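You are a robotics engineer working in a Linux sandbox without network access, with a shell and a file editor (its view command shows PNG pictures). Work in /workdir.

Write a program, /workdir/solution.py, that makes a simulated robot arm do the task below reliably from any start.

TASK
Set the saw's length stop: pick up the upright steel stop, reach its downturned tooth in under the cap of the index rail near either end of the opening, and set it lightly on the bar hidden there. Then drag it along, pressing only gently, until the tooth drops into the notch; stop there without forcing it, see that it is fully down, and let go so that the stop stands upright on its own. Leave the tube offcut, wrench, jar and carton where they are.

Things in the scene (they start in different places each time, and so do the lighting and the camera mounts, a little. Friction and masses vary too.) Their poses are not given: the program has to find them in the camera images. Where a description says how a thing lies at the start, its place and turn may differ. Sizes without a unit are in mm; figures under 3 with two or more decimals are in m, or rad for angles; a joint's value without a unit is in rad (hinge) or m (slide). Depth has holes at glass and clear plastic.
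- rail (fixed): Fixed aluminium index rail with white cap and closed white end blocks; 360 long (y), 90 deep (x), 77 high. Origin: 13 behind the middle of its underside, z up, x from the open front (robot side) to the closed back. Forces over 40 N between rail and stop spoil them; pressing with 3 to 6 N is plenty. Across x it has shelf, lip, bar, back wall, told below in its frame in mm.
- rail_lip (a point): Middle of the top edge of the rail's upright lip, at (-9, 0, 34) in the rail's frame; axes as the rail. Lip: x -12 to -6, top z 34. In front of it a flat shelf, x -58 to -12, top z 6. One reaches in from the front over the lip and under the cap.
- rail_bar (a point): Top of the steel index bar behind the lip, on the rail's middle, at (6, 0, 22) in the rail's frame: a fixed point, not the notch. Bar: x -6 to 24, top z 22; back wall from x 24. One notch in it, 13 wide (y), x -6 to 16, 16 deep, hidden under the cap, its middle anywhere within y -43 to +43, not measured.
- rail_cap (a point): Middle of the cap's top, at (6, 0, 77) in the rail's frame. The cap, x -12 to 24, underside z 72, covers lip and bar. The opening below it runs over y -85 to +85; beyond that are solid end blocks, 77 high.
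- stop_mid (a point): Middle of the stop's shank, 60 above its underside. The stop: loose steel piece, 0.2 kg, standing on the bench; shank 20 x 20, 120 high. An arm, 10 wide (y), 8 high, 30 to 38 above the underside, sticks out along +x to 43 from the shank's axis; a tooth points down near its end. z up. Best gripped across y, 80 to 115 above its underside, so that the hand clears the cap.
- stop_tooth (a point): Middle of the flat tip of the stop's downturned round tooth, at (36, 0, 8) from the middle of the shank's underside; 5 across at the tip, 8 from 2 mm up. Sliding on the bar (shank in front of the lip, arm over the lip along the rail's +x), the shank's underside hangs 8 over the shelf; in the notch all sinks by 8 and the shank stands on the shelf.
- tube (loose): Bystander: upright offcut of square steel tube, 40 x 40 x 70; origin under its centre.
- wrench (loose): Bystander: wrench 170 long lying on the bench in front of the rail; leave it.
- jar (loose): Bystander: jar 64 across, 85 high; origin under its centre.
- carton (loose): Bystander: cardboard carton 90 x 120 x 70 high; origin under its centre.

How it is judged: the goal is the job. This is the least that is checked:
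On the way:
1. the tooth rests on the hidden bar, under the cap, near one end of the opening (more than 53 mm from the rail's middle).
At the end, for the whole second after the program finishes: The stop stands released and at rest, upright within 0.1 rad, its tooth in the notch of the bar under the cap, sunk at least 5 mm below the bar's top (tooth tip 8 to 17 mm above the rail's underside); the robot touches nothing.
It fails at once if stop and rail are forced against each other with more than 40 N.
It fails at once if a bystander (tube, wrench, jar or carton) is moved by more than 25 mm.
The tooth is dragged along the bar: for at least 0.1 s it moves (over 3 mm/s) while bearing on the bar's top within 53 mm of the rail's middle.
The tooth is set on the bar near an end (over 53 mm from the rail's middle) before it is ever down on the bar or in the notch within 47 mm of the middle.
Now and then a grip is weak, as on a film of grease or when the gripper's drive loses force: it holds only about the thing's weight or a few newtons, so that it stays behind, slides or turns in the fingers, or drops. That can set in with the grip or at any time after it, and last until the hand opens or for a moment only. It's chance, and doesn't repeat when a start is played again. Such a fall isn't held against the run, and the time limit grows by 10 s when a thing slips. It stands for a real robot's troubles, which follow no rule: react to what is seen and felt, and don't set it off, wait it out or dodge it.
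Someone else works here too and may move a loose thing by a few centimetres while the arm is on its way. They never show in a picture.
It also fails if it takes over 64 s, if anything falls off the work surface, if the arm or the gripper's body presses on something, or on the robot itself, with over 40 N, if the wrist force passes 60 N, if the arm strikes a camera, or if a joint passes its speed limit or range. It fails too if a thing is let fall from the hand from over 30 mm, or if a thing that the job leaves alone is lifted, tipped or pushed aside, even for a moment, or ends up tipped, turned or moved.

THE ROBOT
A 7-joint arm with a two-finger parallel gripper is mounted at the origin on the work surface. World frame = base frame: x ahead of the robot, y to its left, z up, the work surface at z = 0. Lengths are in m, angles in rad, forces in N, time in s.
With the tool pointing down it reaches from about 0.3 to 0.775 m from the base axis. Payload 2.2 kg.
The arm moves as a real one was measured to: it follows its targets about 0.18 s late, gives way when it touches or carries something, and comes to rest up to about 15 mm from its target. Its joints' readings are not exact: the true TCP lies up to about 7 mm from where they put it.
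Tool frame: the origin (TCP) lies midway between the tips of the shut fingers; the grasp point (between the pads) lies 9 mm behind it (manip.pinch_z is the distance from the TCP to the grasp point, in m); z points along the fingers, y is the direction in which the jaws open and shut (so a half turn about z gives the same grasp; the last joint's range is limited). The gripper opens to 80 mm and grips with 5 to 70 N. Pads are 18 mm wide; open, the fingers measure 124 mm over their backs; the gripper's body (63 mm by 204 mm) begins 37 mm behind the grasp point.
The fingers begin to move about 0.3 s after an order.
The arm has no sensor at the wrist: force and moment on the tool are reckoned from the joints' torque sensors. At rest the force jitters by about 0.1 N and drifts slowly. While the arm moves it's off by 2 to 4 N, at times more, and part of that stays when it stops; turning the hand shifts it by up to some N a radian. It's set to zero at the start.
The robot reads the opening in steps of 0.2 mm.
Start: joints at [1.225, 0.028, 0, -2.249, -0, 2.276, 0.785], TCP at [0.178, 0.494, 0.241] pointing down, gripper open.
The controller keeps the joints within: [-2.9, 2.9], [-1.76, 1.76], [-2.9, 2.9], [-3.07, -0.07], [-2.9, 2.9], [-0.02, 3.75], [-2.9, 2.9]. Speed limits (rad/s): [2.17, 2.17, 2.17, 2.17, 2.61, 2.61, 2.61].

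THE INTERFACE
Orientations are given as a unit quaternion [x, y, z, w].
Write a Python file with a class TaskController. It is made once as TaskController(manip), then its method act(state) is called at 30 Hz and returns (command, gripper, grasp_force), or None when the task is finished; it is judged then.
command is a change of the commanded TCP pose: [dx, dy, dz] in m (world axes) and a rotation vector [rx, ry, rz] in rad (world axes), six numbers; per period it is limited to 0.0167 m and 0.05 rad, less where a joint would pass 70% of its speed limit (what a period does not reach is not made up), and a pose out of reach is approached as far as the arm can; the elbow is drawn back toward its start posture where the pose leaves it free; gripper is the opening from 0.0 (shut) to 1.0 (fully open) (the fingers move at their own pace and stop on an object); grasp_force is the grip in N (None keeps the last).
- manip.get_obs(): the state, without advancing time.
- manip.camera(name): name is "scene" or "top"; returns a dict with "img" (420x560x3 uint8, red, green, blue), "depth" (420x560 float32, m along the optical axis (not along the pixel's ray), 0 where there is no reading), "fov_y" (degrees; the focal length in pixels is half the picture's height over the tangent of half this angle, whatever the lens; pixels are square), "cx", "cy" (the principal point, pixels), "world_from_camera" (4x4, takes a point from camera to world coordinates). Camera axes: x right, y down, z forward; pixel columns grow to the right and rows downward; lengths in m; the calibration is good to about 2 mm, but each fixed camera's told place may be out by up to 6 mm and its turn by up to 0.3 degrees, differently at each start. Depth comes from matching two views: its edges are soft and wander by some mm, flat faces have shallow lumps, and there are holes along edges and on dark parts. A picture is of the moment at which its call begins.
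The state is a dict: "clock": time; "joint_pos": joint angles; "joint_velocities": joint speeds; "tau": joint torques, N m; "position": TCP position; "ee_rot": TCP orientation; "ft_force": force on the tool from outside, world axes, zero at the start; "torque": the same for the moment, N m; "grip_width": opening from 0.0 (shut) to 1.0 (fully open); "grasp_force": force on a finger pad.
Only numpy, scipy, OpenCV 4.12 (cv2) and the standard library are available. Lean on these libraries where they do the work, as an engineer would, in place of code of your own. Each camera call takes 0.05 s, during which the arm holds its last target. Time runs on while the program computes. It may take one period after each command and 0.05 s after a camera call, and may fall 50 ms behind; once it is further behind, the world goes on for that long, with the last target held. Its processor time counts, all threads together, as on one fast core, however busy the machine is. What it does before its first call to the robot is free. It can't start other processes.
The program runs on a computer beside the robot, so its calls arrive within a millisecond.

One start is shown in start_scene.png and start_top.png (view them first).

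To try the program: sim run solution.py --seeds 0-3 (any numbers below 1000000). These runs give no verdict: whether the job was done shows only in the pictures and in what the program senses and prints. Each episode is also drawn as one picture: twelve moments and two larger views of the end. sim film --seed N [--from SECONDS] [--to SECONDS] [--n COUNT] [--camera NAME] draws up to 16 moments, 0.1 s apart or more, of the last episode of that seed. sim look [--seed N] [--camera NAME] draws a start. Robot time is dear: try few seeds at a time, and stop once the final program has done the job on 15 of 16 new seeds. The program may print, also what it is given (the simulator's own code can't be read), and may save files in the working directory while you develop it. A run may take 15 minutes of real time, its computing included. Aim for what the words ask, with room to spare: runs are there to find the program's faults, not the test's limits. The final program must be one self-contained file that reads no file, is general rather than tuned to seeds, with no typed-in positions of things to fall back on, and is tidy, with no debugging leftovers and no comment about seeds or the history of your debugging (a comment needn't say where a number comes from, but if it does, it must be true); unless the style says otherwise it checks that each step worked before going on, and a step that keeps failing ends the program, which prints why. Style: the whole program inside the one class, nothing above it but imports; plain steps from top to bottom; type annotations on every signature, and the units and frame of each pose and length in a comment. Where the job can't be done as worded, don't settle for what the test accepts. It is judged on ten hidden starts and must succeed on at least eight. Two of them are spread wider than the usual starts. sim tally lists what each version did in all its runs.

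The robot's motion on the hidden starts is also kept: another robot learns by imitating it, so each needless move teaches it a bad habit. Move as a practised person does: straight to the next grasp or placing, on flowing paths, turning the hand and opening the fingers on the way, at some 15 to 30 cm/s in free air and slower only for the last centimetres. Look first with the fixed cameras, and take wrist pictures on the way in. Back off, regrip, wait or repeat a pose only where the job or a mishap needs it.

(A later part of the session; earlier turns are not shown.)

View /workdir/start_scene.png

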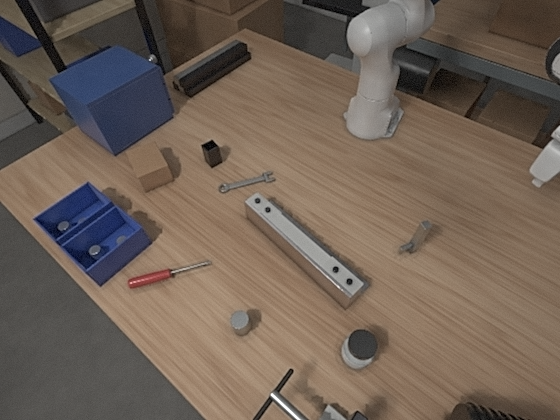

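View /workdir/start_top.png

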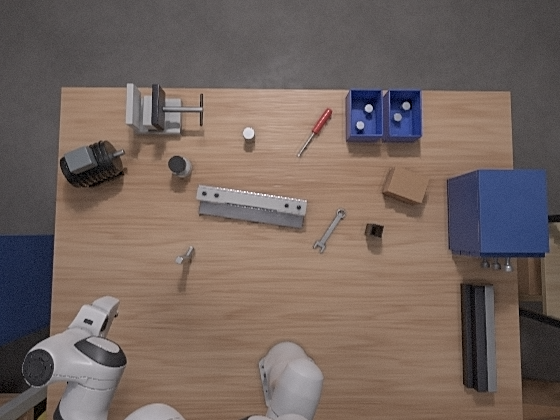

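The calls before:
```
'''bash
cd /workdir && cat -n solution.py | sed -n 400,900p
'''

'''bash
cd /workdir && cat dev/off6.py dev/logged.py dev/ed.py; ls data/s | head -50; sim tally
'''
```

```text
   400	
   401	    # ------------------------------------------------------------------ gripping and touching
   402	
   403	    def close(self) -> Steps:
   404	        self.opening = 0.0
   405	        firm = yield from self.until(lambda: self.state["grasp_force"] > 0.7 * self.GRIP_FORCE, 1.3)
   406	        if not firm or abs(self.width() - 0.02) > 0.0018:
   407	            raise self.Mishap(f"the grip is not good ({self.width() * 1000:.0f} mm, {self.state['grasp_force']:.0f} N)")
   408	        self.holding = self.watch_grip = True
   409	
   410	    def let_go(self, opening: float) -> Steps:
   411	        self.relax()
   412	        self.holding = self.watch_grip = False
   413	        self.opening = opening
   414	        if not (yield from self.until(lambda: self.state["grip_width"] > opening - 0.15, 2.0)):
   415	            raise RuntimeError("the fingers do not open")
   416	
   417	    def press_down(self, travel: float) -> Steps:
   418	        """Lowers the hand by up to `travel` (m) until the stop bears on something with a few N; True if it does."""
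   419	        start = self.state["position"][2]
   420	
   421	        def lowered() -> float:
   422	            return start - self.state["position"][2]
   423	
   424	        def stalled() -> bool:
   425	            return (lowered() > 0.002 or self.error[2] < -0.014) and self.advance(-self.UP) < 0.0007
   426	
   427	        self.soften(self.UP)
   428	        self.move(self.shifted(self.goal, -(max(travel, 0) + 0.02) * self.UP), 0.02, ramp=0.15)
   429	        yield from self.until(lambda: stalled() or lowered() > travel, self.time_left())
   430	        self.halt()
   431	        return stalled()
   432	
   433	    def advance(self, direction: np.ndarray) -> float:
   434	        """How far (m) the hand has come along `direction` in the last five periods."""
   435	        return float((self.trail[-1] - self.trail[0]) @ direction)
   436	
   437	    def width(self) -> float:
   438	        """The gap between the pads (m)."""
   439	        return 0.08 * self.state["grip_width"]
   440	
   441	    def stop_pose(self) -> np.ndarray:
   442	        return self.hand() @ self.held
   443	
   444	    def tooth(self, hand: Optional[np.ndarray] = None) -> np.ndarray:
   445	        """The held tooth's tip (m, rail frame) for the hand's pose `hand`, by default the present one."""
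   446	        return self.in_rail_frame(self.apply(self.stop_pose() if hand is None else hand @ self.held, self.TOOTH))
   447	
   448	    def learn_tooth(self, tooth: Sequence[float]) -> None:
   449	        """Takes it that the tooth's tip is now at `tooth` (m, rail frame)."""
   450	        self.held[:3, 3] += self.rail[:3, :3] @ (tooth - self.tooth()) @ self.hand()[:3, :3]
   451	
   452	    def in_rail(self) -> bool:
   453	        tooth = self.tooth()  # m, rail frame
   454	        return self.LIP_X + 0.004 < tooth[0] < 0.03 and abs(tooth[1]) < 0.085 and tooth[2] < 0.05
   455	
   456	    def stop_at(self, tooth: Sequence[float], lean: float = 0.0, turn: float = 0.0) -> np.ndarray:
   457	        """The stop's pose with its tip at `tooth` (m, rail frame), leaning back or turned from square (rad)."""
   458	        return self.rail @ self.pose(tooth, [0, -lean, turn]) @ self.pose(-self.TOOTH)
   459	
   460	    def hand_for(self, stop: np.ndarray) -> np.ndarray:
   461	        return stop @ np.linalg.inv(self.held)
   462	
   463	    def standing(self, stop: np.ndarray) -> np.ndarray:
   464	        """The pose `stop` made upright and lowered onto the bench or the rail's shelf."""
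   465	        low, high = self.RAIL[0]  # m, rail frame
   466	        place = self.in_rail_frame(stop[:3, 3])
   467	        floor = high[2] if np.all((low[:2] < place[:2]) & (place[:2] < high[:2])) else 0.0
   468	        return self.pose([*stop[:2, 3], floor], np.arctan2(stop[1, 0], stop[0, 0]) * self.UP)
   469	
   470	    # ------------------------------------------------------------------ keeping clear of things
   471	
   472	    def map_clutter(self, views: list[dict], stop: np.ndarray) -> None:
   473	        """Notes all but the stop that stands up from the bench, and flat things that are greyer than its wood."""
   474	        corners = self.apply(stop, np.array([corner for box in self.STOP for corner in product(*box.T)]))
   475	        for view, camera in zip(views, self.cameras.values()):
   476	            outline = np.zeros(view["height"].shape, np.uint8)
   477	            cv2.fillConvexPoly(outline, cv2.convexHull(self.project(view, corners).astype(np.int32)), 1)
   478	            view["height"][cv2.dilate(outline, np.ones((11, 11))) > 0] = -1
   479	            camera["background"] = np.where(view["height"] < -0.5, cv2.dilate(view["height"], np.ones((9, 9))),
   480	                                            cv2.dilate(view["height"], np.ones((2, 2)))).clip(0.002)
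   481	        top = views[-1]
   482	        colour = cv2.cvtColor(cv2.blur(top["image"], (2, 2)), cv2.COLOR_RGB2HSV)[..., 1]
   483	        flat = self.cloud(top, (colour < 0.6 * cv2.medianBlur(colour, 41)) & (abs(top["height"]) < 0.015))
   484	        points = np.concatenate([self.cloud(top, top["height"] > 0.015), flat * [1, 1, 0]])
   485	        self.clutter = points[np.linalg.norm((points - self.state["position"])[:, :2], axis=1) > 0.15]
   486	
   487	    def clear_way(self, start: np.ndarray, end: np.ndarray) -> tuple[np.ndarray, float]:
   488	        """The sideways bow (m) and the height (m) for carrying the stop's underside from `start` to `end`."""
   489	        way = (end - start) * [1, 1, 0]
   490	        tall = self.clutter[self.clutter[:, 2] > end[2] - 0.012]
   491	        tall = tall[np.linalg.norm((tall - (start + end) / 2)[:, :2], axis=1) < np.linalg.norm(way) / 2 + 0.1]
   492	        if np.linalg.norm(way) < 0.06 or not len(tall):
   493	            return np.zeros(3), end[2]
   494	        tree, share = KDTree(tall[:, :2]), np.linspace(0, 0.92, 30)[:, None]
   495	        for size in (0.0, 0.025, -0.025, 0.05, -0.05, 0.08, -0.08):
   496	            bow = size * np.cross(self.UP, way) / np.linalg.norm(way)
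   497	            if tree.query((start + share * way + 4 * share * (1 - share) * bow)[:, :2])[0].min() > 0.056:
   498	                return bow, end[2]
   499	        under = np.concatenate(tree.query_ball_point((start + share * way)[:, :2], 0.06)).astype(int)
   500	        return np.zeros(3), tall[under, 2].max() + 0.025
   501	
   502	    def free_spot(self, near: np.ndarray, room: float) -> np.ndarray:
   503	        """The point on the bench, in easy reach and closest to `near`, that has `room` (m) free all round."""
   504	        offsets = np.arange(-0.25, 0.251, 0.01)
   505	        spots = near[:2] + np.array(list(product(offsets, offsets)))
   506	        tall = self.clutter[self.clutter[:, 2] > 0.015]
   507	        free = ((KDTree(self.clutter[:, :2]).query(spots, distance_upper_bound=0.2)[0] > min(room, 0.05))
   508	                & (KDTree(tall[:, :2]).query(spots, distance_upper_bound=0.2)[0] > max(room, 0.06))
   509	                & (abs(np.linalg.norm(spots, axis=1) - 0.54) < 0.14) & (spots[:, 0] > 0.2))
   510	        if not free.any():
   511	            raise RuntimeError("there is no free spot for the stop")
   512	        return np.append(min(spots[free], key=lambda spot: np.linalg.norm(spot - near[:2])), 0.0)
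   513	
   514	    def has_room(self, hand: np.ndarray) -> bool:
   515	        points = self.apply(np.linalg.inv(hand), self.clutter[self.clutter[:, 2] > 0.015])  # m, hand frame
   516	        return sum(np.all((low < points) & (points < high), axis=1).sum() for low, high in self.HAND_ROOM) < 5
   517	
   518	    # ------------------------------------------------------------------ moving
   519	
   520	    def start_servo(self) -> None:
   521	        """The plan is a sum of smooth strokes from `origin` to `goal`; strokes that overlap in time blend."""
   522	        self.strokes: list[dict] = []
   523	        self.origin = self.goal = self.planned = self.commanded = self.hand()  # poses of the hand
   524	        self.lagged = [self.hand()] * 3  # the plan through three delays; the last is where the hand should be
   525	        # Each a shift (m) and a rotation vector (rad): the hand's error, its integral, and all added to the plan.
   526	        self.error, self.trim, self.correction = np.zeros(6), np.zeros(6), np.zeros(6)
   527	        self.free_trim = np.zeros(6)  # the integral as it was before the present contact
   528	        self.slack = np.zeros(3)  # m, the part of the integral put in to offset friction while dragging
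   529	        self.soft = np.zeros(6)  # direction in which errors are left alone, so that the arm acts as a spring
   530	        self.time = 0.0  # s on the plan's clock, which stands while a picture is taken
   531	        self.clock = self.manip.get_obs()["clock"] - 1 / 30  # s, when the last command was given
   532	
   533	    def move(self, goal: np.ndarray, speed: float, bow: Optional[np.ndarray] = None, ramp: float = 0.45) -> None:
   534	        """Starts a stroke to the hand pose `goal` at up to `speed` (m/s), bowed out by `bow` (m) at its middle."""
   535	        stroke = self.stroke(self.state["joint_pos"], self.goal, goal, bow)
   536	        length = np.linalg.norm(stroke["shift"]) + 0.5 * np.linalg.norm(stroke["bow"])  # m
   537	        cruise = max(length / speed, stroke["least_time"], ramp / 2)
   538	        self.strokes.append(dict(stroke, start=self.time, cruise=cruise, ramp=min(ramp, cruise)))
   539	        self.goal = goal
   540	
   541	    def stroke(self, joints: np.ndarray, start: np.ndarray, goal: np.ndarray, bow: Optional[np.ndarray]) -> dict:
   542	        """The way between two hand poses as shift, tilt and turn about z, turning whichever way the joints allow."""
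   543	        rotation = Rotation.from_matrix(goal[:3, :3] @ start[:3, :3].T)
   544	        short = 2 * np.arctan2(*rotation.as_quat(canonical=True)[2:])
   545	        tilt = (Rotation.from_rotvec(-short * self.UP) * rotation).as_rotvec()
   546	        if bow is None:  # swing round the robot's base rather than fold the arm in front of it
   547	            middle = (start[:3, 3] + goal[:3, 3]) * [0.5, 0.5, 0]
   548	            radius = min(0.44, (np.linalg.norm(start[:2, 3]) + np.linalg.norm(goal[:2, 3])) / 2)  # m
   549	            bow = middle * max(radius / np.linalg.norm(middle) - 1, 0)
   550	        options = []
   551	        for turn in (short, short - np.copysign(2 * np.pi, short)):
   552	            stroke = {"shift": goal[:3, 3] - start[:3, 3], "bow": bow, "tilt": tilt, "turn": turn}
   553	            angle = np.hypot(turn, np.linalg.norm(tilt))
   554	            count = 1 + int(np.linalg.norm(stroke["shift"]) / 0.06 + angle / 0.25)
   555	            poses = [self.along(start, stroke, share) for share in np.linspace(0, 1, count + 1)]
   556	            path = [joints]
   557	            for before, after in zip(poses, poses[1:]):
   558	                jacobian = self.jacobian(path[-1])
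   559	                pull = -0.08 * path[-1] * np.eye(7)[2]  # rad, the controller draws the elbow back upright
   560	                path.append(path[-1] + pull + np.linalg.pinv(jacobian, 0.01) @ (self.difference(after, before) - jacobian @ pull))
   561	            margin = min(np.min(path[1:] - self.JOINT_RANGE[0]), np.min(self.JOINT_RANGE[1] - path[1:]))
   562	            least_time = max(count * np.max(abs(np.diff(path, axis=0)) / self.JOINT_SPEED), angle / 1.3)
   563	            options.append(dict(stroke, joints=path[-1], least_time=least_time,
   564	                                effort=least_time + 100 * max(0.15 - margin, 0)))
   565	            if margin > 0.15 or abs(short) < 0.5:
   566	                break
   567	        return min(options, key=lambda option: option["effort"])
   568	
   569	    def effort(self, goals: list[np.ndarray]) -> float:
   570	        """About the seconds needed to go through the hand poses `goals`, and far more near the joints' limits."""
   571	        joints, total = self.state["joint_pos"], 0.0
   572	        for start, goal in zip([self.goal, *goals], goals):
   573	            stroke = self.stroke(joints, start, goal, None)
   574	            joints, total = stroke["joints"], total + stroke["effort"]
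   575	        return total
   576	
   577	    def along(self, start: np.ndarray, stroke: dict, share: float) -> np.ndarray:
   578	        shift = share * stroke["shift"] + 4 * share * (1 - share) * stroke["bow"]
   579	        tilted = self.moved(start, np.concatenate([shift, share * stroke["tilt"]]))
   580	        return self.moved(tilted, np.array([0, 0, 0, 0, 0, share * stroke["turn"]]))
   581	
   582	    def jacobian(self, joints: np.ndarray) -> np.ndarray:
   583	        frames = [np.eye(4)]
   584	        for (reach, rise, twist), angle in zip(self.LINKS, joints):
   585	            frames.append(frames[-1] @ self.pose([reach, 0, 0], [twist, 0, 0]) @ self.pose([0, 0, rise], [0, 0, angle]))
   586	        axes, places = np.array(frames)[1:, :3, 2], np.array(frames)[1:, :3, 3]
   587	        return np.vstack([np.cross(axes, places[-1] + self.TOOL_LENGTH * axes[-1] - places).T, axes.T])
   588	
   589	    def halt(self) -> None:
   590	        self.strokes, self.origin, self.goal = [], self.planned, self.planned
   591	
   592	    def soften(self, direction: np.ndarray) -> None:
   593	        if not self.soft.any():
   594	            self.free_trim = self.trim.copy()
   595	        self.soft = np.append(direction, np.zeros(3))
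   596	
   597	    def take_up_slack(self, ahead: np.ndarray) -> None:
   598	        """Offsets the joints' friction, which holds the arm out and presses it down if `ahead` draws it in."""
   599	        outward = self.goal[:3, 3] * [1, 1, 0] / np.linalg.norm(self.goal[:2, 3])
   600	        slack = (0.002 * self.UP - 0.012 * outward) * np.clip(-10 * ahead @ outward, 0, 1)  # m
   601	        self.trim[:3] += slack - self.slack
   602	        self.correction[:3] += slack - self.slack
   603	        self.slack = slack
   604	
   605	    def relax(self) -> None:
   606	        """Ends the plan where the hand comes to rest, which takes the load off whatever it presses on."""
   607	        if self.soft.any():
   608	            self.soft, self.slack, self.trim = np.zeros(6), np.zeros(3), self.free_trim
   609	        self.planned = self.shifted(self.hand(), 0.7 * (self.trail[-1] - self.trail[0]))
   610	        self.lagged, self.error, self.correction = [self.hand()] * 3, np.zeros(6), self.trim.copy()
   611	        self.halt()
   612	
   613	    def time_left(self) -> float:
   614	        return max([s["start"] + s["cruise"] + s["ramp"] - self.time for s in self.strokes], default=0.0)
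   615	
   616	    def wait(self, seconds: float) -> Steps:
   617	        yield from self.until(lambda: False, seconds)
   618	
   619	    def finish(self, extra: float) -> Steps:
< truncated lines 221-296 >
...ose"] = self.moved(pose, np.array([0, 0, 0, -plane[1], plane[0], 0]))
   696	        camera["scale"] = -pose[2, 3] / plane[2]
   697	
   698	    def find_rail(self, camera: dict, shot: dict) -> np.ndarray:
   699	        """The rail's pose from its four screw heads, whose spacing also corrects the camera's height."""
   700	        grey = cv2.cvtColor(shot["img"], cv2.COLOR_RGB2GRAY).astype(np.float32) + 1
   701	        dark = 1 - grey / cv2.morphologyEx(grey, cv2.MORPH_CLOSE, np.ones((11, 11)))
   702	        height = self.view(camera, shot)["height"]
   703	        labels = ndimage.label(cv2.dilate(np.uint8(dark > 0.4), np.ones((2, 2))))[0]
   704	        eye, spots = camera["pose"][:3, 3].copy(), []
   705	        for index, box in enumerate(ndimage.find_objects(labels), 1):
   706	            if 8 <= np.count_nonzero(labels[box] == index) <= 120 and np.mean(abs(height[box] - 0.078) < 0.012) > 0.3:
   707	                box = tuple(slice(max(span.start - 1, 0), span.stop + 1) for span in box)
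   708	                ray = camera["pose"][:3, :3] @ np.tensordot(np.clip(dark[box] - 0.2, 0, 0.35), camera["rays"][box])
   709	                spots.append(eye + ray * (self.SCREWS[0, 2] - eye[2]) / ray[2])
   710	        along = self.SCREWS[:, 1]  # m, rail frame
   711	        rows = []
   712	        for right, left in product(spots, spots):
   713	            if left[1] > right[1] and abs(np.linalg.norm(left - right) - np.ptp(along)) < 0.008:
   714	                expected = right + np.outer((along - along[0]) / np.ptp(along), left - right)
   715	                gaps, nearest = KDTree(spots).query(expected)
   716	                if gaps.max() < 0.004:
   717	                    rows.append((gaps.max(), np.array(spots)[nearest]))
   718	        if not rows:
   719	            raise RuntimeError("the rail is not to be seen")
   720	        heads = min(rows, key=lambda row: row[0])[1]
   721	        axis = along @ heads / (along @ along)
   722	        middle = eye + (heads.mean(0) - eye) / np.linalg.norm(axis)
   723	        rise = self.SCREWS[0, 2] - middle[2]
   724	        camera["pose"][2, 3] += rise
   725	        camera["scale"] *= 1 + rise / eye[2]
   726	        return self.pose(middle + rise * self.UP, np.arctan2(-axis[0], axis[1]) * self.UP) @ self.pose(-self.SCREWS.mean(0))
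   727	
   728	    def look(self, name: str) -> dict:
   729	        self.state = self.manip.get_obs()
   730	        return self.view(self.cameras[name], self.manip.camera(name))
   731	
   732	    @staticmethod
   733	    def view(camera: dict, shot: dict) -> dict:
   734	        """The camera with a picture, its depth (m) and each pixel's height over the bench (m, -1 if unknown)."""
   735	        depth = shot["depth"] * np.float32(camera["scale"])
   736	        upward = camera["pose"][2].astype(np.float32)
   737	        height = np.where(depth > 0, camera["rays"] @ upward[:3] * depth + upward[3], np.float32(-1))
   738	        return dict(camera, image=shot["img"], depth=depth, height=height)
   739	
   740	    def cloud(self, view: dict, pixels: np.ndarray) -> np.ndarray:
   741	        return self.apply(view["pose"], view["rays"][pixels] * view["depth"][pixels][:, None])
   742	
   743	    def find_stop(self, views: list[dict]) -> np.ndarray:
   744	        """The pose of the stop, standing or fallen, among the small things in reach that rise over the background."""
   745	        clouds = []
   746	        for view in views:
   747	            robot = cv2.dilate(np.uint8(view["height"] > 0.145), np.ones((9, 9))) > 0
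   748	            clouds.append(self.cloud(view, (view["height"] > view["background"] + 0.01) & ~robot))
   749	        points = np.concatenate(clouds)
   750	        points = points[(abs(np.hypot(*points.T[:2]) - 0.52) < 0.28) & (points[:, 0] > 0.1)]
   751	        cells = ((points[:, :2] + 0.85) / 0.008).astype(int)
   752	        occupied = np.zeros((213, 213), np.uint8)
   753	        occupied[tuple(cells.T)] = 1
   754	        labels = ndimage.label(cv2.dilate(occupied, np.ones((2, 2))))[0][tuple(cells.T)]
   755	        fits = []
   756	        for blob in (points[labels == label] for label in np.unique(labels)):
   757	            high = blob[blob[:, 2] > max(blob[:, 2].max() - 0.025, 0.085)]
   758	            if len(high) >= 8 and blob[:, 2].max() > 0.095 and np.ptp(high[:, :2], axis=0).max() < 0.07:
   759	                fits.append(self.fit_standing(views, np.median(high, axis=0)))
   760	            elif len(blob) >= 40 and not len(high) and 0.06 < np.ptp(blob[:, :2], axis=0).max() < 0.2:
   761	                fits.append(self.fit_lying(views, blob))
   762	        if not fits or min(misfit for _, misfit in fits) > 0.45:
   763	            raise RuntimeError("the stop is not to be seen")
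   764	        return min(fits, key=lambda fit: fit[1])[0]
   765	
   766	    def fit_standing(self, views: list[dict], top: np.ndarray) -> tuple[np.ndarray, float]:
   767	        """Pose and misfit of a stop whose shank ends near the point `top`, upright or leaning in the rail."""
   768	        x, y, _ = self.in_rail_frame(top)
   769	        if -0.065 < x < -0.015 and abs(y) < 0.085:
   770	            return self.fit_in_rail(views, self.rail @ self.pose([self.TRACK_X - self.TOOTH[0], y, 0]))
   771	        fit = self.standing(self.pose(top)), np.inf
   772	        for _ in range(2):  # the second round chooses the turn once the place is right
   773	            guesses = [fit[0] @ self.pose([0, 0, 0], turn * self.UP) for turn in np.arange(16) * np.pi / 8]
   774	            fit = self.fit_stop(views, guesses, [0.01, 0.01, 0, 0, 0, 0.3], 0.14)
   775	        return fit
   776	
   777	    def fit_in_rail(self, views: list[dict], near: np.ndarray) -> tuple[np.ndarray, float]:
   778	        """Pose and misfit of a stop in the rail close to the pose `near`: seated, or leaning back on its heel."""
   779	        seated = self.standing(near)
   780	        heel = np.array([self.STOP[0, 0, 0], 0, 0])  # m, stop frame
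   781	        leaning = seated @ self.pose(heel, [0, -self.LEAN, 0]) @ self.pose(-heel)
   782	        guesses = [self.shifted(guess, y * self.rail[:3, 1]) for guess, y in product((seated, leaning), (-0.01, 0, 0.01))]
   783	        return self.fit_stop(views, guesses, [0.005, 0.005, 0.001, 0, 0, 0.1], 0.15, starts=3)
   784	
   785	    def fit_lying(self, views: list[dict], points: np.ndarray) -> tuple[np.ndarray, float]:
   786	        """Pose and misfit of a stop that lies on its back or either side, under the blob `points`."""
   787	        middle = np.append(np.median(points[:, :2], axis=0), 0.012)
   788	        guesses = [self.pose(middle, heading * self.UP) @ self.pose([0, 0, 0], [0, np.pi / 2, 0]) @ self.pose([0, 0, -along], roll * self.UP)
   789	                   for heading, along, roll in product(np.arange(20) * np.pi / 10, (0.04, 0.06), (np.pi / 2, np.pi, -np.pi / 2))]
   790	        return self.fit_stop(views, guesses, [0.015, 0.015, 0.003, 0.05, 0.05, 0.2], 0.14, starts=12)
   791	
   792	    def track_stop(self, stop: np.ndarray, radius: float, ceiling: float) -> Optional[np.ndarray]:
   793	        """The standing stop's pose within `radius` (m) of the pose `stop`, seen below the height `ceiling` (m)."""
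   794	        offsets = np.arange(-4, 5) * 0.012
   795	        guesses = [self.shifted(stop, [x, y, 0]) for x, y in product(offsets, offsets) if np.hypot(x, y) < radius + 0.005]
   796	        seen, misfit = self.fit_stop([self.look("scene")], guesses, [0.008, 0.008, 0, 0, 0, 0.15], ceiling)
   797	        return seen if misfit < 0.3 else None
   798	
   799	    def see_held_stop(self, doubt: float) -> Optional[np.ndarray]:
   800	        """The held stop's pose, allowing for a slide or swing in the fingers and for `doubt` (m) sideways."""
   801	        view, stop = self.look("scene"), self.stop_pose()
   802	        ceiling = self.state["position"][2] - 0.005  # m, just under the fingertips
   803	        guesses = [self.shifted(stop, [2 * doubt * x, 2 * doubt * y, 0]) for x, y in product((0, -1, 1), repeat=2)]
   804	        seen, misfit = self.fit_stop([view], guesses, [doubt, doubt, 0.003, 0.02, 0.02, 0.03], ceiling)
   805	        if misfit > 0.2:
   806	            pivot = self.GRIP_HEIGHT * self.UP  # m, stop frame
   807	            guesses = [stop @ self.pose(pivot - slide * self.UP, [0, swing, 0]) @ self.pose(-pivot)
   808	                       for slide, swing in ((0.012, 0), (0.024, 0), (0.01, 0.3), (0.01, -0.3))]
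   809	            slipped, other_misfit = self.fit_stop([view], guesses, [doubt, doubt, 0.005, 0.08, 0.08, 0.05], ceiling)
   810	            if other_misfit < 0.7 * misfit:
   811	                seen, misfit = slipped, other_misfit
   812	        return seen if misfit < 0.4 else None
   813	
   814	    def fit_stop(self, views: list[dict], guesses: list[np.ndarray], spread: Sequence[float],
   815	                 ceiling: float, starts: int = 1) -> tuple[np.ndarray, float]:
   816	        """Fits the stop's shape to the depth, from the `starts` best of the poses `guesses`, then to the pictures' edges.
   817	
   818	        `spread` is the doubt in a guess as shift (m) and rotation vector (rad); things higher than `ceiling` (m)
   819	        are taken to be the robot. Returns the pose and the share of the depth's relief there that it leaves unexplained.
   820	        """
   821	        corners = np.array(list(product((-0.02, 0.05), (-0.02, 0.02), (-0.01, 0.125))))  # m, stop frame
   822	        extent = np.concatenate([self.apply(guess, corners) for guess in guesses])
   823	        patches = [self.patch(view, extent, ceiling) for view in views]
   824	
   825	        def mismatch(stop: Optional[np.ndarray]) -> np.ndarray:
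   826	            parts = []
   827	            for patch in patches:
   828	                depth = patch["empty"] if stop is None else self.render(patch, stop, self.STOP, patch["empty"])
   829	                parts.append((cv2.GaussianBlur(depth, (9, 9), 1.4) - patch["depth"])[patch["usable"]])
   830	            return np.arcsinh(np.concatenate(parts) / 0.012)
   831	
   832	        spread = np.array(spread)
   833	        axes = np.diag(spread)[spread > 0]
   834	        nudges = np.diag(np.repeat([0.001, 0.03], 3)[spread > 0] / spread[spread > 0])
   835	
   836	        def residuals(x: np.ndarray, guess: np.ndarray) -> np.ndarray:
   837	            return np.concatenate([mismatch(self.moved(guess, x @ axes)), 2 * x])
   838	
   839	        def slopes(x: np.ndarray, guess: np.ndarray) -> np.ndarray:
   840	            here = residuals(x, guess)
   841	            return np.column_stack([(residuals(x + nudge, guess) - here) / nudge.sum() for nudge in nudges])
   842	
   843	        fits = [(least_squares(residuals, np.zeros(len(axes)), slopes, max_nfev=7, ftol=1e-3, args=(guess,)), guess)
   844	                for guess in sorted(guesses, key=lambda pose: np.square(mismatch(pose)).sum())[:starts]]
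   845	        fit, guess = min(fits, key=lambda pair: pair[0].cost)
   846	        stop = self.moved(guess, fit.x @ axes)
   847	        present, absent = mismatch(stop), mismatch(None)
   848	        shown = abs(present - absent) > 0.3
   849	        if shown.sum() < 25:
   850	            return stop, np.inf
   851	        misfit = float(np.square(present[shown]).sum() / np.square(absent[shown]).sum())
   852	        return self.fit_edges(patches, stop, np.minimum(spread, np.repeat([0.0025, 0.08], 3))), misfit
   853	
   854	    def patch(self, view: dict, extent: np.ndarray, ceiling: float) -> dict:
   855	        """The part of a view round the points `extent`, with world rays and the depth of bare bench and rail."""
   856	        pixels, size = self.project(view, extent), np.array(view["depth"].shape[::-1])
   857	        low = np.clip(pixels.min(0) - 4, 0, size - 10).astype(int)
   858	        high = np.clip(pixels.max(0) + 5, low + 10, size).astype(int)
   859	        box = np.s_[low[1]:high[1], low[0]:high[0]]
   860	        rays = view["rays"][box] @ view["pose"][:3, :3].T.astype(np.float32)
   861	        grey = np.log(view["image"][box].mean(2, dtype=np.float32) + 10)
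   862	        patch = dict(view, centre=view["centre"] - low, depth=view["depth"][box],
   863	                     rays=np.ascontiguousarray(rays.transpose(2, 0, 1)),
   864	                     slope=np.dstack(np.gradient(cv2.GaussianBlur(grey, (0, 0), 0.6))[::-1]))
   865	        patch["clear"] = cv2.dilate(np.uint8(view["height"][box] > ceiling), np.ones((7, 7))) == 0
   866	        patch["usable"] = patch["clear"] & (patch["depth"] > 0)
   867	        patch["empty"] = self.render(patch, self.rail, self.RAIL, np.float32(-view["pose"][2, 3]) / rays[..., 2])
   868	        return patch
   869	
   870	    @staticmethod
   871	    def render(patch: dict, pose: np.ndarray, boxes: np.ndarray, behind: np.ndarray) -> np.ndarray:
   872	        """The depth along the patch's rays, with soft outlines, of `boxes` at `pose` before the depth `behind`."""
   873	        eye = (patch["pose"][:3, 3] - pose[:3, 3]) @ pose[:3, :3]  # m, frame of the boxes
   874	        inverse = 1 / (pose[:3, :3].T.astype(np.float32) @ patch["rays"].reshape(3, -1) + np.float32(1e-9))
   875	        depth = behind.ravel()
   876	        for low, high in (boxes - eye).astype(np.float32):
   877	            a, b = low[:, None] * inverse, high[:, None] * inverse
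   878	            enter, leave = np.minimum(a, b).max(0), np.maximum(a, b).min(0)
   879	            depth = depth + np.clip(0.5 + (leave - enter) * 120, 0, 1) * np.minimum(enter - depth, 0)
   880	        return depth.reshape(behind.shape)
   881	
   882	    def edge_samples(self) -> np.ndarray:
   883	        """Short pieces of the stop's edges, three points each (m, stop frame)."""
   884	        pieces = []
   885	        for box, axis, a, b in product(self.STOP, range(3), (0, 1), (0, 1)):
   886	            ends = box.copy()
   887	            ends[:, axis - 1], ends[:, axis - 2] = box[a, axis - 1], box[b, axis - 2]
   888	            length = ends[1, axis] - ends[0, axis]
   889	            if length > 0.009:
   890	                count = 3 * max(1, round(length / 0.016))
   891	                pieces.append(ends[0] + np.outer((np.arange(count) + 0.5) / count, ends[1] - ends[0]))
   892	        return np.concatenate(pieces).reshape(-1, 3, 3)
   893	
   894	    def fit_edges(self, patches: list[dict], stop: np.ndarray, spread: np.ndarray) -> np.ndarray:
   895	        """The pose within about `spread` (m, rad) of `stop` whose visible edges lie on the most contrast."""
   896	        visible = []
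   897	        for patch in patches:
   898	            points = self.apply(stop, self.edges)
   899	            sight = dict(patch, rays=(points - patch["pose"][:3, 3]).transpose(2, 0, 1))
   900	            reach = self.render(sight, stop, self.STOP + [[0.001], [-0.001]], np.ones(points.shape[:2]))
```

```text
from replay import *
ims=[]
for f in sorted(glob.glob('data/s/*')):
    d=pickle.load(open(f,'rb')); m=M(d); c=solution.TaskController(m); c.state=m.get_obs(); R=[]; fr0=c.find_rail; c.find_rail=lambda *a:(R.append(fr0(*a)),R[-1])[1]
    try:
        V=c.survey(); F=[]; fs=c.fit_standing; c.fit_standing=lambda *a:(F.append(fs(*a)),F[-1])[1]; s=c.find_stop(V)
    except RuntimeError as e: print(f,e); continue
    ims.append(np.hstack([draw(c,v,[s],k=3,h=25) for v in V])); c.map_clutter(V,s); c.start_servo(); g=c.pick(s); next(g)
    fr=c.stop_at([c.FRONT_X,c.side*c.START_Y,c.ENTRY_Z]); bow,h=c.clear_way(s[:3,3],fr[:3,3]); a=c.strokes[0]; b=c.stroke(a['joints'],c.goal,c.hand_for(fr),bow)
    print(fmt(c.rail),'d',fmt(c.difference(*R)[:3]),fmt(s),[round(x[1],2) for x in F],'turns %.2f %.2f q7 %.2f %.2f pen %.1f'%(a['turn'],b['turn'],a['joints'][6],b['joints'][6],a['effort']+b['effort']-a['least_time']-b['least_time']),'bow %.0f'%(np.linalg.norm(bow)*1e3),fmt(h))
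grid(ims,6,'pics/b.png')
import sys, pickle, os, time, inspect, numpy as np
sys.path.insert(0,'/workdir')
import solution
from scipy.spatial.transform import Rotation as R
def fmt(x):
    if getattr(x,'shape',0)==(4,4):
        return '[%.1f %.1f %.1f | %.1f %.1f %.1f]'%(*(x[:3,3]*1e3),*R.from_matrix(x[:3,:3]).as_euler('xyz',degrees=True))
    if getattr(x,'shape',0)==(3,): return '(%.1f %.1f %.1f)'%tuple(x*1e3)
    if isinstance(x,(float,np.floating)): return '%.3g'%x
    return str(x)
class Tap:
    def __init__(s,m,o): s.m=m; s.o=o; s.pinch_z=m.pinch_z
    def get_obs(s): return s.m.get_obs()
    def camera(s,n):
        st=s.m.get_obs(); c=s.m.camera(n); s.o.pics.append((s.o.tag,n,st,c)); return c
STEPS='pick approach close carry reach_in feel_over_lip press_down drag release let_go recover brace put_down search stand_up'.split()
class TaskController(solution.TaskController):
    def __init__(s,m):
        s.log=[]; s.pics=[]; s.notes=[]; s.tag=''; s.t0={}; s.was=True
        for n in STEPS: setattr(s,n,s.wrap(n,getattr(s,n)))
        super().__init__(Tap(m,s))
    def wrap(s,n,f):
        def g(*a):
            old=s.tag; s.tag=n; s.t0.setdefault(n,s.state['clock'])
            if n in ('feel_over_lip','brace','put_down','search','stand_up'): s.note(n,s.tooth())
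            r=yield from f(*a)
            if n in ('press_down','drag','feel_over_lip'): s.note('end '+n,r,s.tooth())
            s.tag=old; return r
        return g
    def note(s,tag,*v):
        s.notes.append((s.state['clock'],tag,v,len(s.pics)-1)); print('%.2f'%s.state['clock'],tag,*map(fmt,v))
    def fit_stop(s,*a,**k):
        r=super().fit_stop(*a,**k)
        if s.tag in ('carry','reach_in','put_down'): s.note('fit '+s.tag,np.linalg.inv(s.stop_pose())@r[0],r[1])
        elif s.tag=='release': s.note('fit '+s.tag,np.linalg.inv(s.rail)@r[0],r[1])
        elif s.tag not in ('','search'): s.note('fit '+s.tag,r[0],r[1])
        return r
    def find_stop(s,v):
        r=super().find_stop(v); s.note('found',r); return r
    def save(s):
        key='%d_%d'%(s.rail[0,3]*1e3,s.rail[1,3]*1e3); D=[l for l in s.log if l['tag']=='drag']; P=[l for l in s.log if l['tag']=='reach_in']; x=''
        if D and P:
            F=np.convolve([l['ft_force'][2] for l in D],np.ones(9)/9,'valid')-np.mean([l['ft_force'][2] for l in P]); T=np.array([l['tooth'] for l in D])*1e3
            zl=[l['tooth'][2]*1e3 for l in P if -.02<l['tooth'][0]<-.002] or [0]
            x='press %.1f/%.1f/%.1f N x %.1f..%.1f lipz %.1f..%.1f'%(*np.percentile(F,[15,50,100]),T[:,0].min(),T[:,0].max(),min(zl),max(zl))
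        print('saved',key,'t=%.1f'%s.state['clock'],x)
        pickle.dump(dict(log=s.log,pics=s.pics,notes=s.notes,rail=s.rail),open(f'/workdir/data/run_{key}.pkl','wb'))
    def fault(s,r): return r
    def act(s,st):
        try: r=super().act(st)
        except Exception: s.save(); raise
        if r is None: s.save(); return None
        ok=not(s.watch_grip and st['grasp_force']<55)
        if s.was and not ok: s.note('WEAK in '+s.tag,st['grasp_force'])
        s.was=ok
        s.log.append(dict(s.state,tag=s.tag,cmd=s.commanded.copy(),plan=s.planned.copy(),err=s.error.copy(),corr=s.correction.copy(),u=r[0],tooth=s.tooth(),held=s.held.copy()))
        return s.fault(r)
class Ed:
    def __init__(s,f='/workdir/solution.py'): s.f=f; s.s=open(f).read()
    def rep(s,a,b):
        assert s.s.count(a)==1,(s.s.count(a),a); s.s=s.s.replace(a,b)
    def between(s,a,b,new):
        i=s.s.index(a); j=s.s.index(b,i); s.s=s.s[:i]+new+s.s[j:]
    def save(s): open(s.f,'w').write(s.s)
8793143.pkl
8824035.pkl
8835257.pkl
8847948.pkl
8872479.pkl
8880228.pkl
8889013.pkl
8914441.pkl
8922285.pkl
8936544.pkl
8972078.pkl
8976592.pkl
8993165.pkl
9005435.pkl
9007041.pkl
9013547.pkl
9022772.pkl
9023118.pkl
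9044920.pkl
9054666.pkl
9055149.pkl
9061297.pkl
9075055.pkl
9080031.pkl
9088349.pkl
9093923.pkl
9108473.pkl
9116671.pkl
9125317.pkl
9131553.pkl
9137534.pkl
9142752.pkl
9156077.pkl
9167321.pkl
9173835.pkl
9187178.pkl
versions 1-5: 28 runs
version 6, dev/f_weakdrag.py: 4 runs, on seeds 0,9; peak wrist force 18 N, highest fall 10 mm, largest shift of a thing to be left alone 13 mm
version 7, dev/f_greasedrag.py: 5 runs, on seeds 1,5; peak wrist force 17 N, highest fall 16 mm, largest shift of a thing to be left alone 2 mm
version 8, dev/f_dropcarry.py: 1 runs, on seeds 7; peak wrist force 10 N, highest fall 6 mm, largest shift of a thing to be left alone 0 mm
version 9, dev/f_behind.py: 1 runs, on seeds 3; peak wrist force 14 N, highest fall 1 mm, largest shift of a thing to be left alone 0 mm
version 10, dev/f_dropin.py: 1 runs, on seeds 8; peak wrist force 6 N, highest fall 14 mm, largest shift of a thing to be left alone 0 mm
version 11, dev/f_loosedrag.py: 1 runs, on seeds 11; peak wrist force 10 N, highest fall 6 mm, largest shift of a thing to be left alone 0 mm
version 12, dev/f_greasemid.py: 3 runs, on seeds 6,11; peak wrist force 6 N, highest fall 0 mm, largest shift of a thing to be left alone 0 mm
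version 13, dev/f_low5.py: 1 runs, on seeds 12; peak wrist force 5 N, highest fall 0 mm, largest shift of a thing to be left alone 0 mm
version 14, dev/f_blipcarry.py: 1 runs, on seeds 13; peak wrist force 4 N, highest fall 0 mm, largest shift of a thing to be left alone 0 mm
version 15, dev/f_blipdrag.py: 1 runs, on seeds 14; peak wrist force 10 N, highest fall 0 mm, largest shift of a thing to be left alone 0 mm
version 16, dev/f_lift.py: 1 runs, on seeds 15; peak wrist force 6 N, highest fall 4 mm, largest shift of a thing to be left alone 0 mm
version 17, dev/grab2.py: 36 runs, on seeds 100-135; peak wrist force 0 N, highest fall 0 mm, largest shift of a thing to be left alone 0 mm
The program as it stands hasn't run.
```

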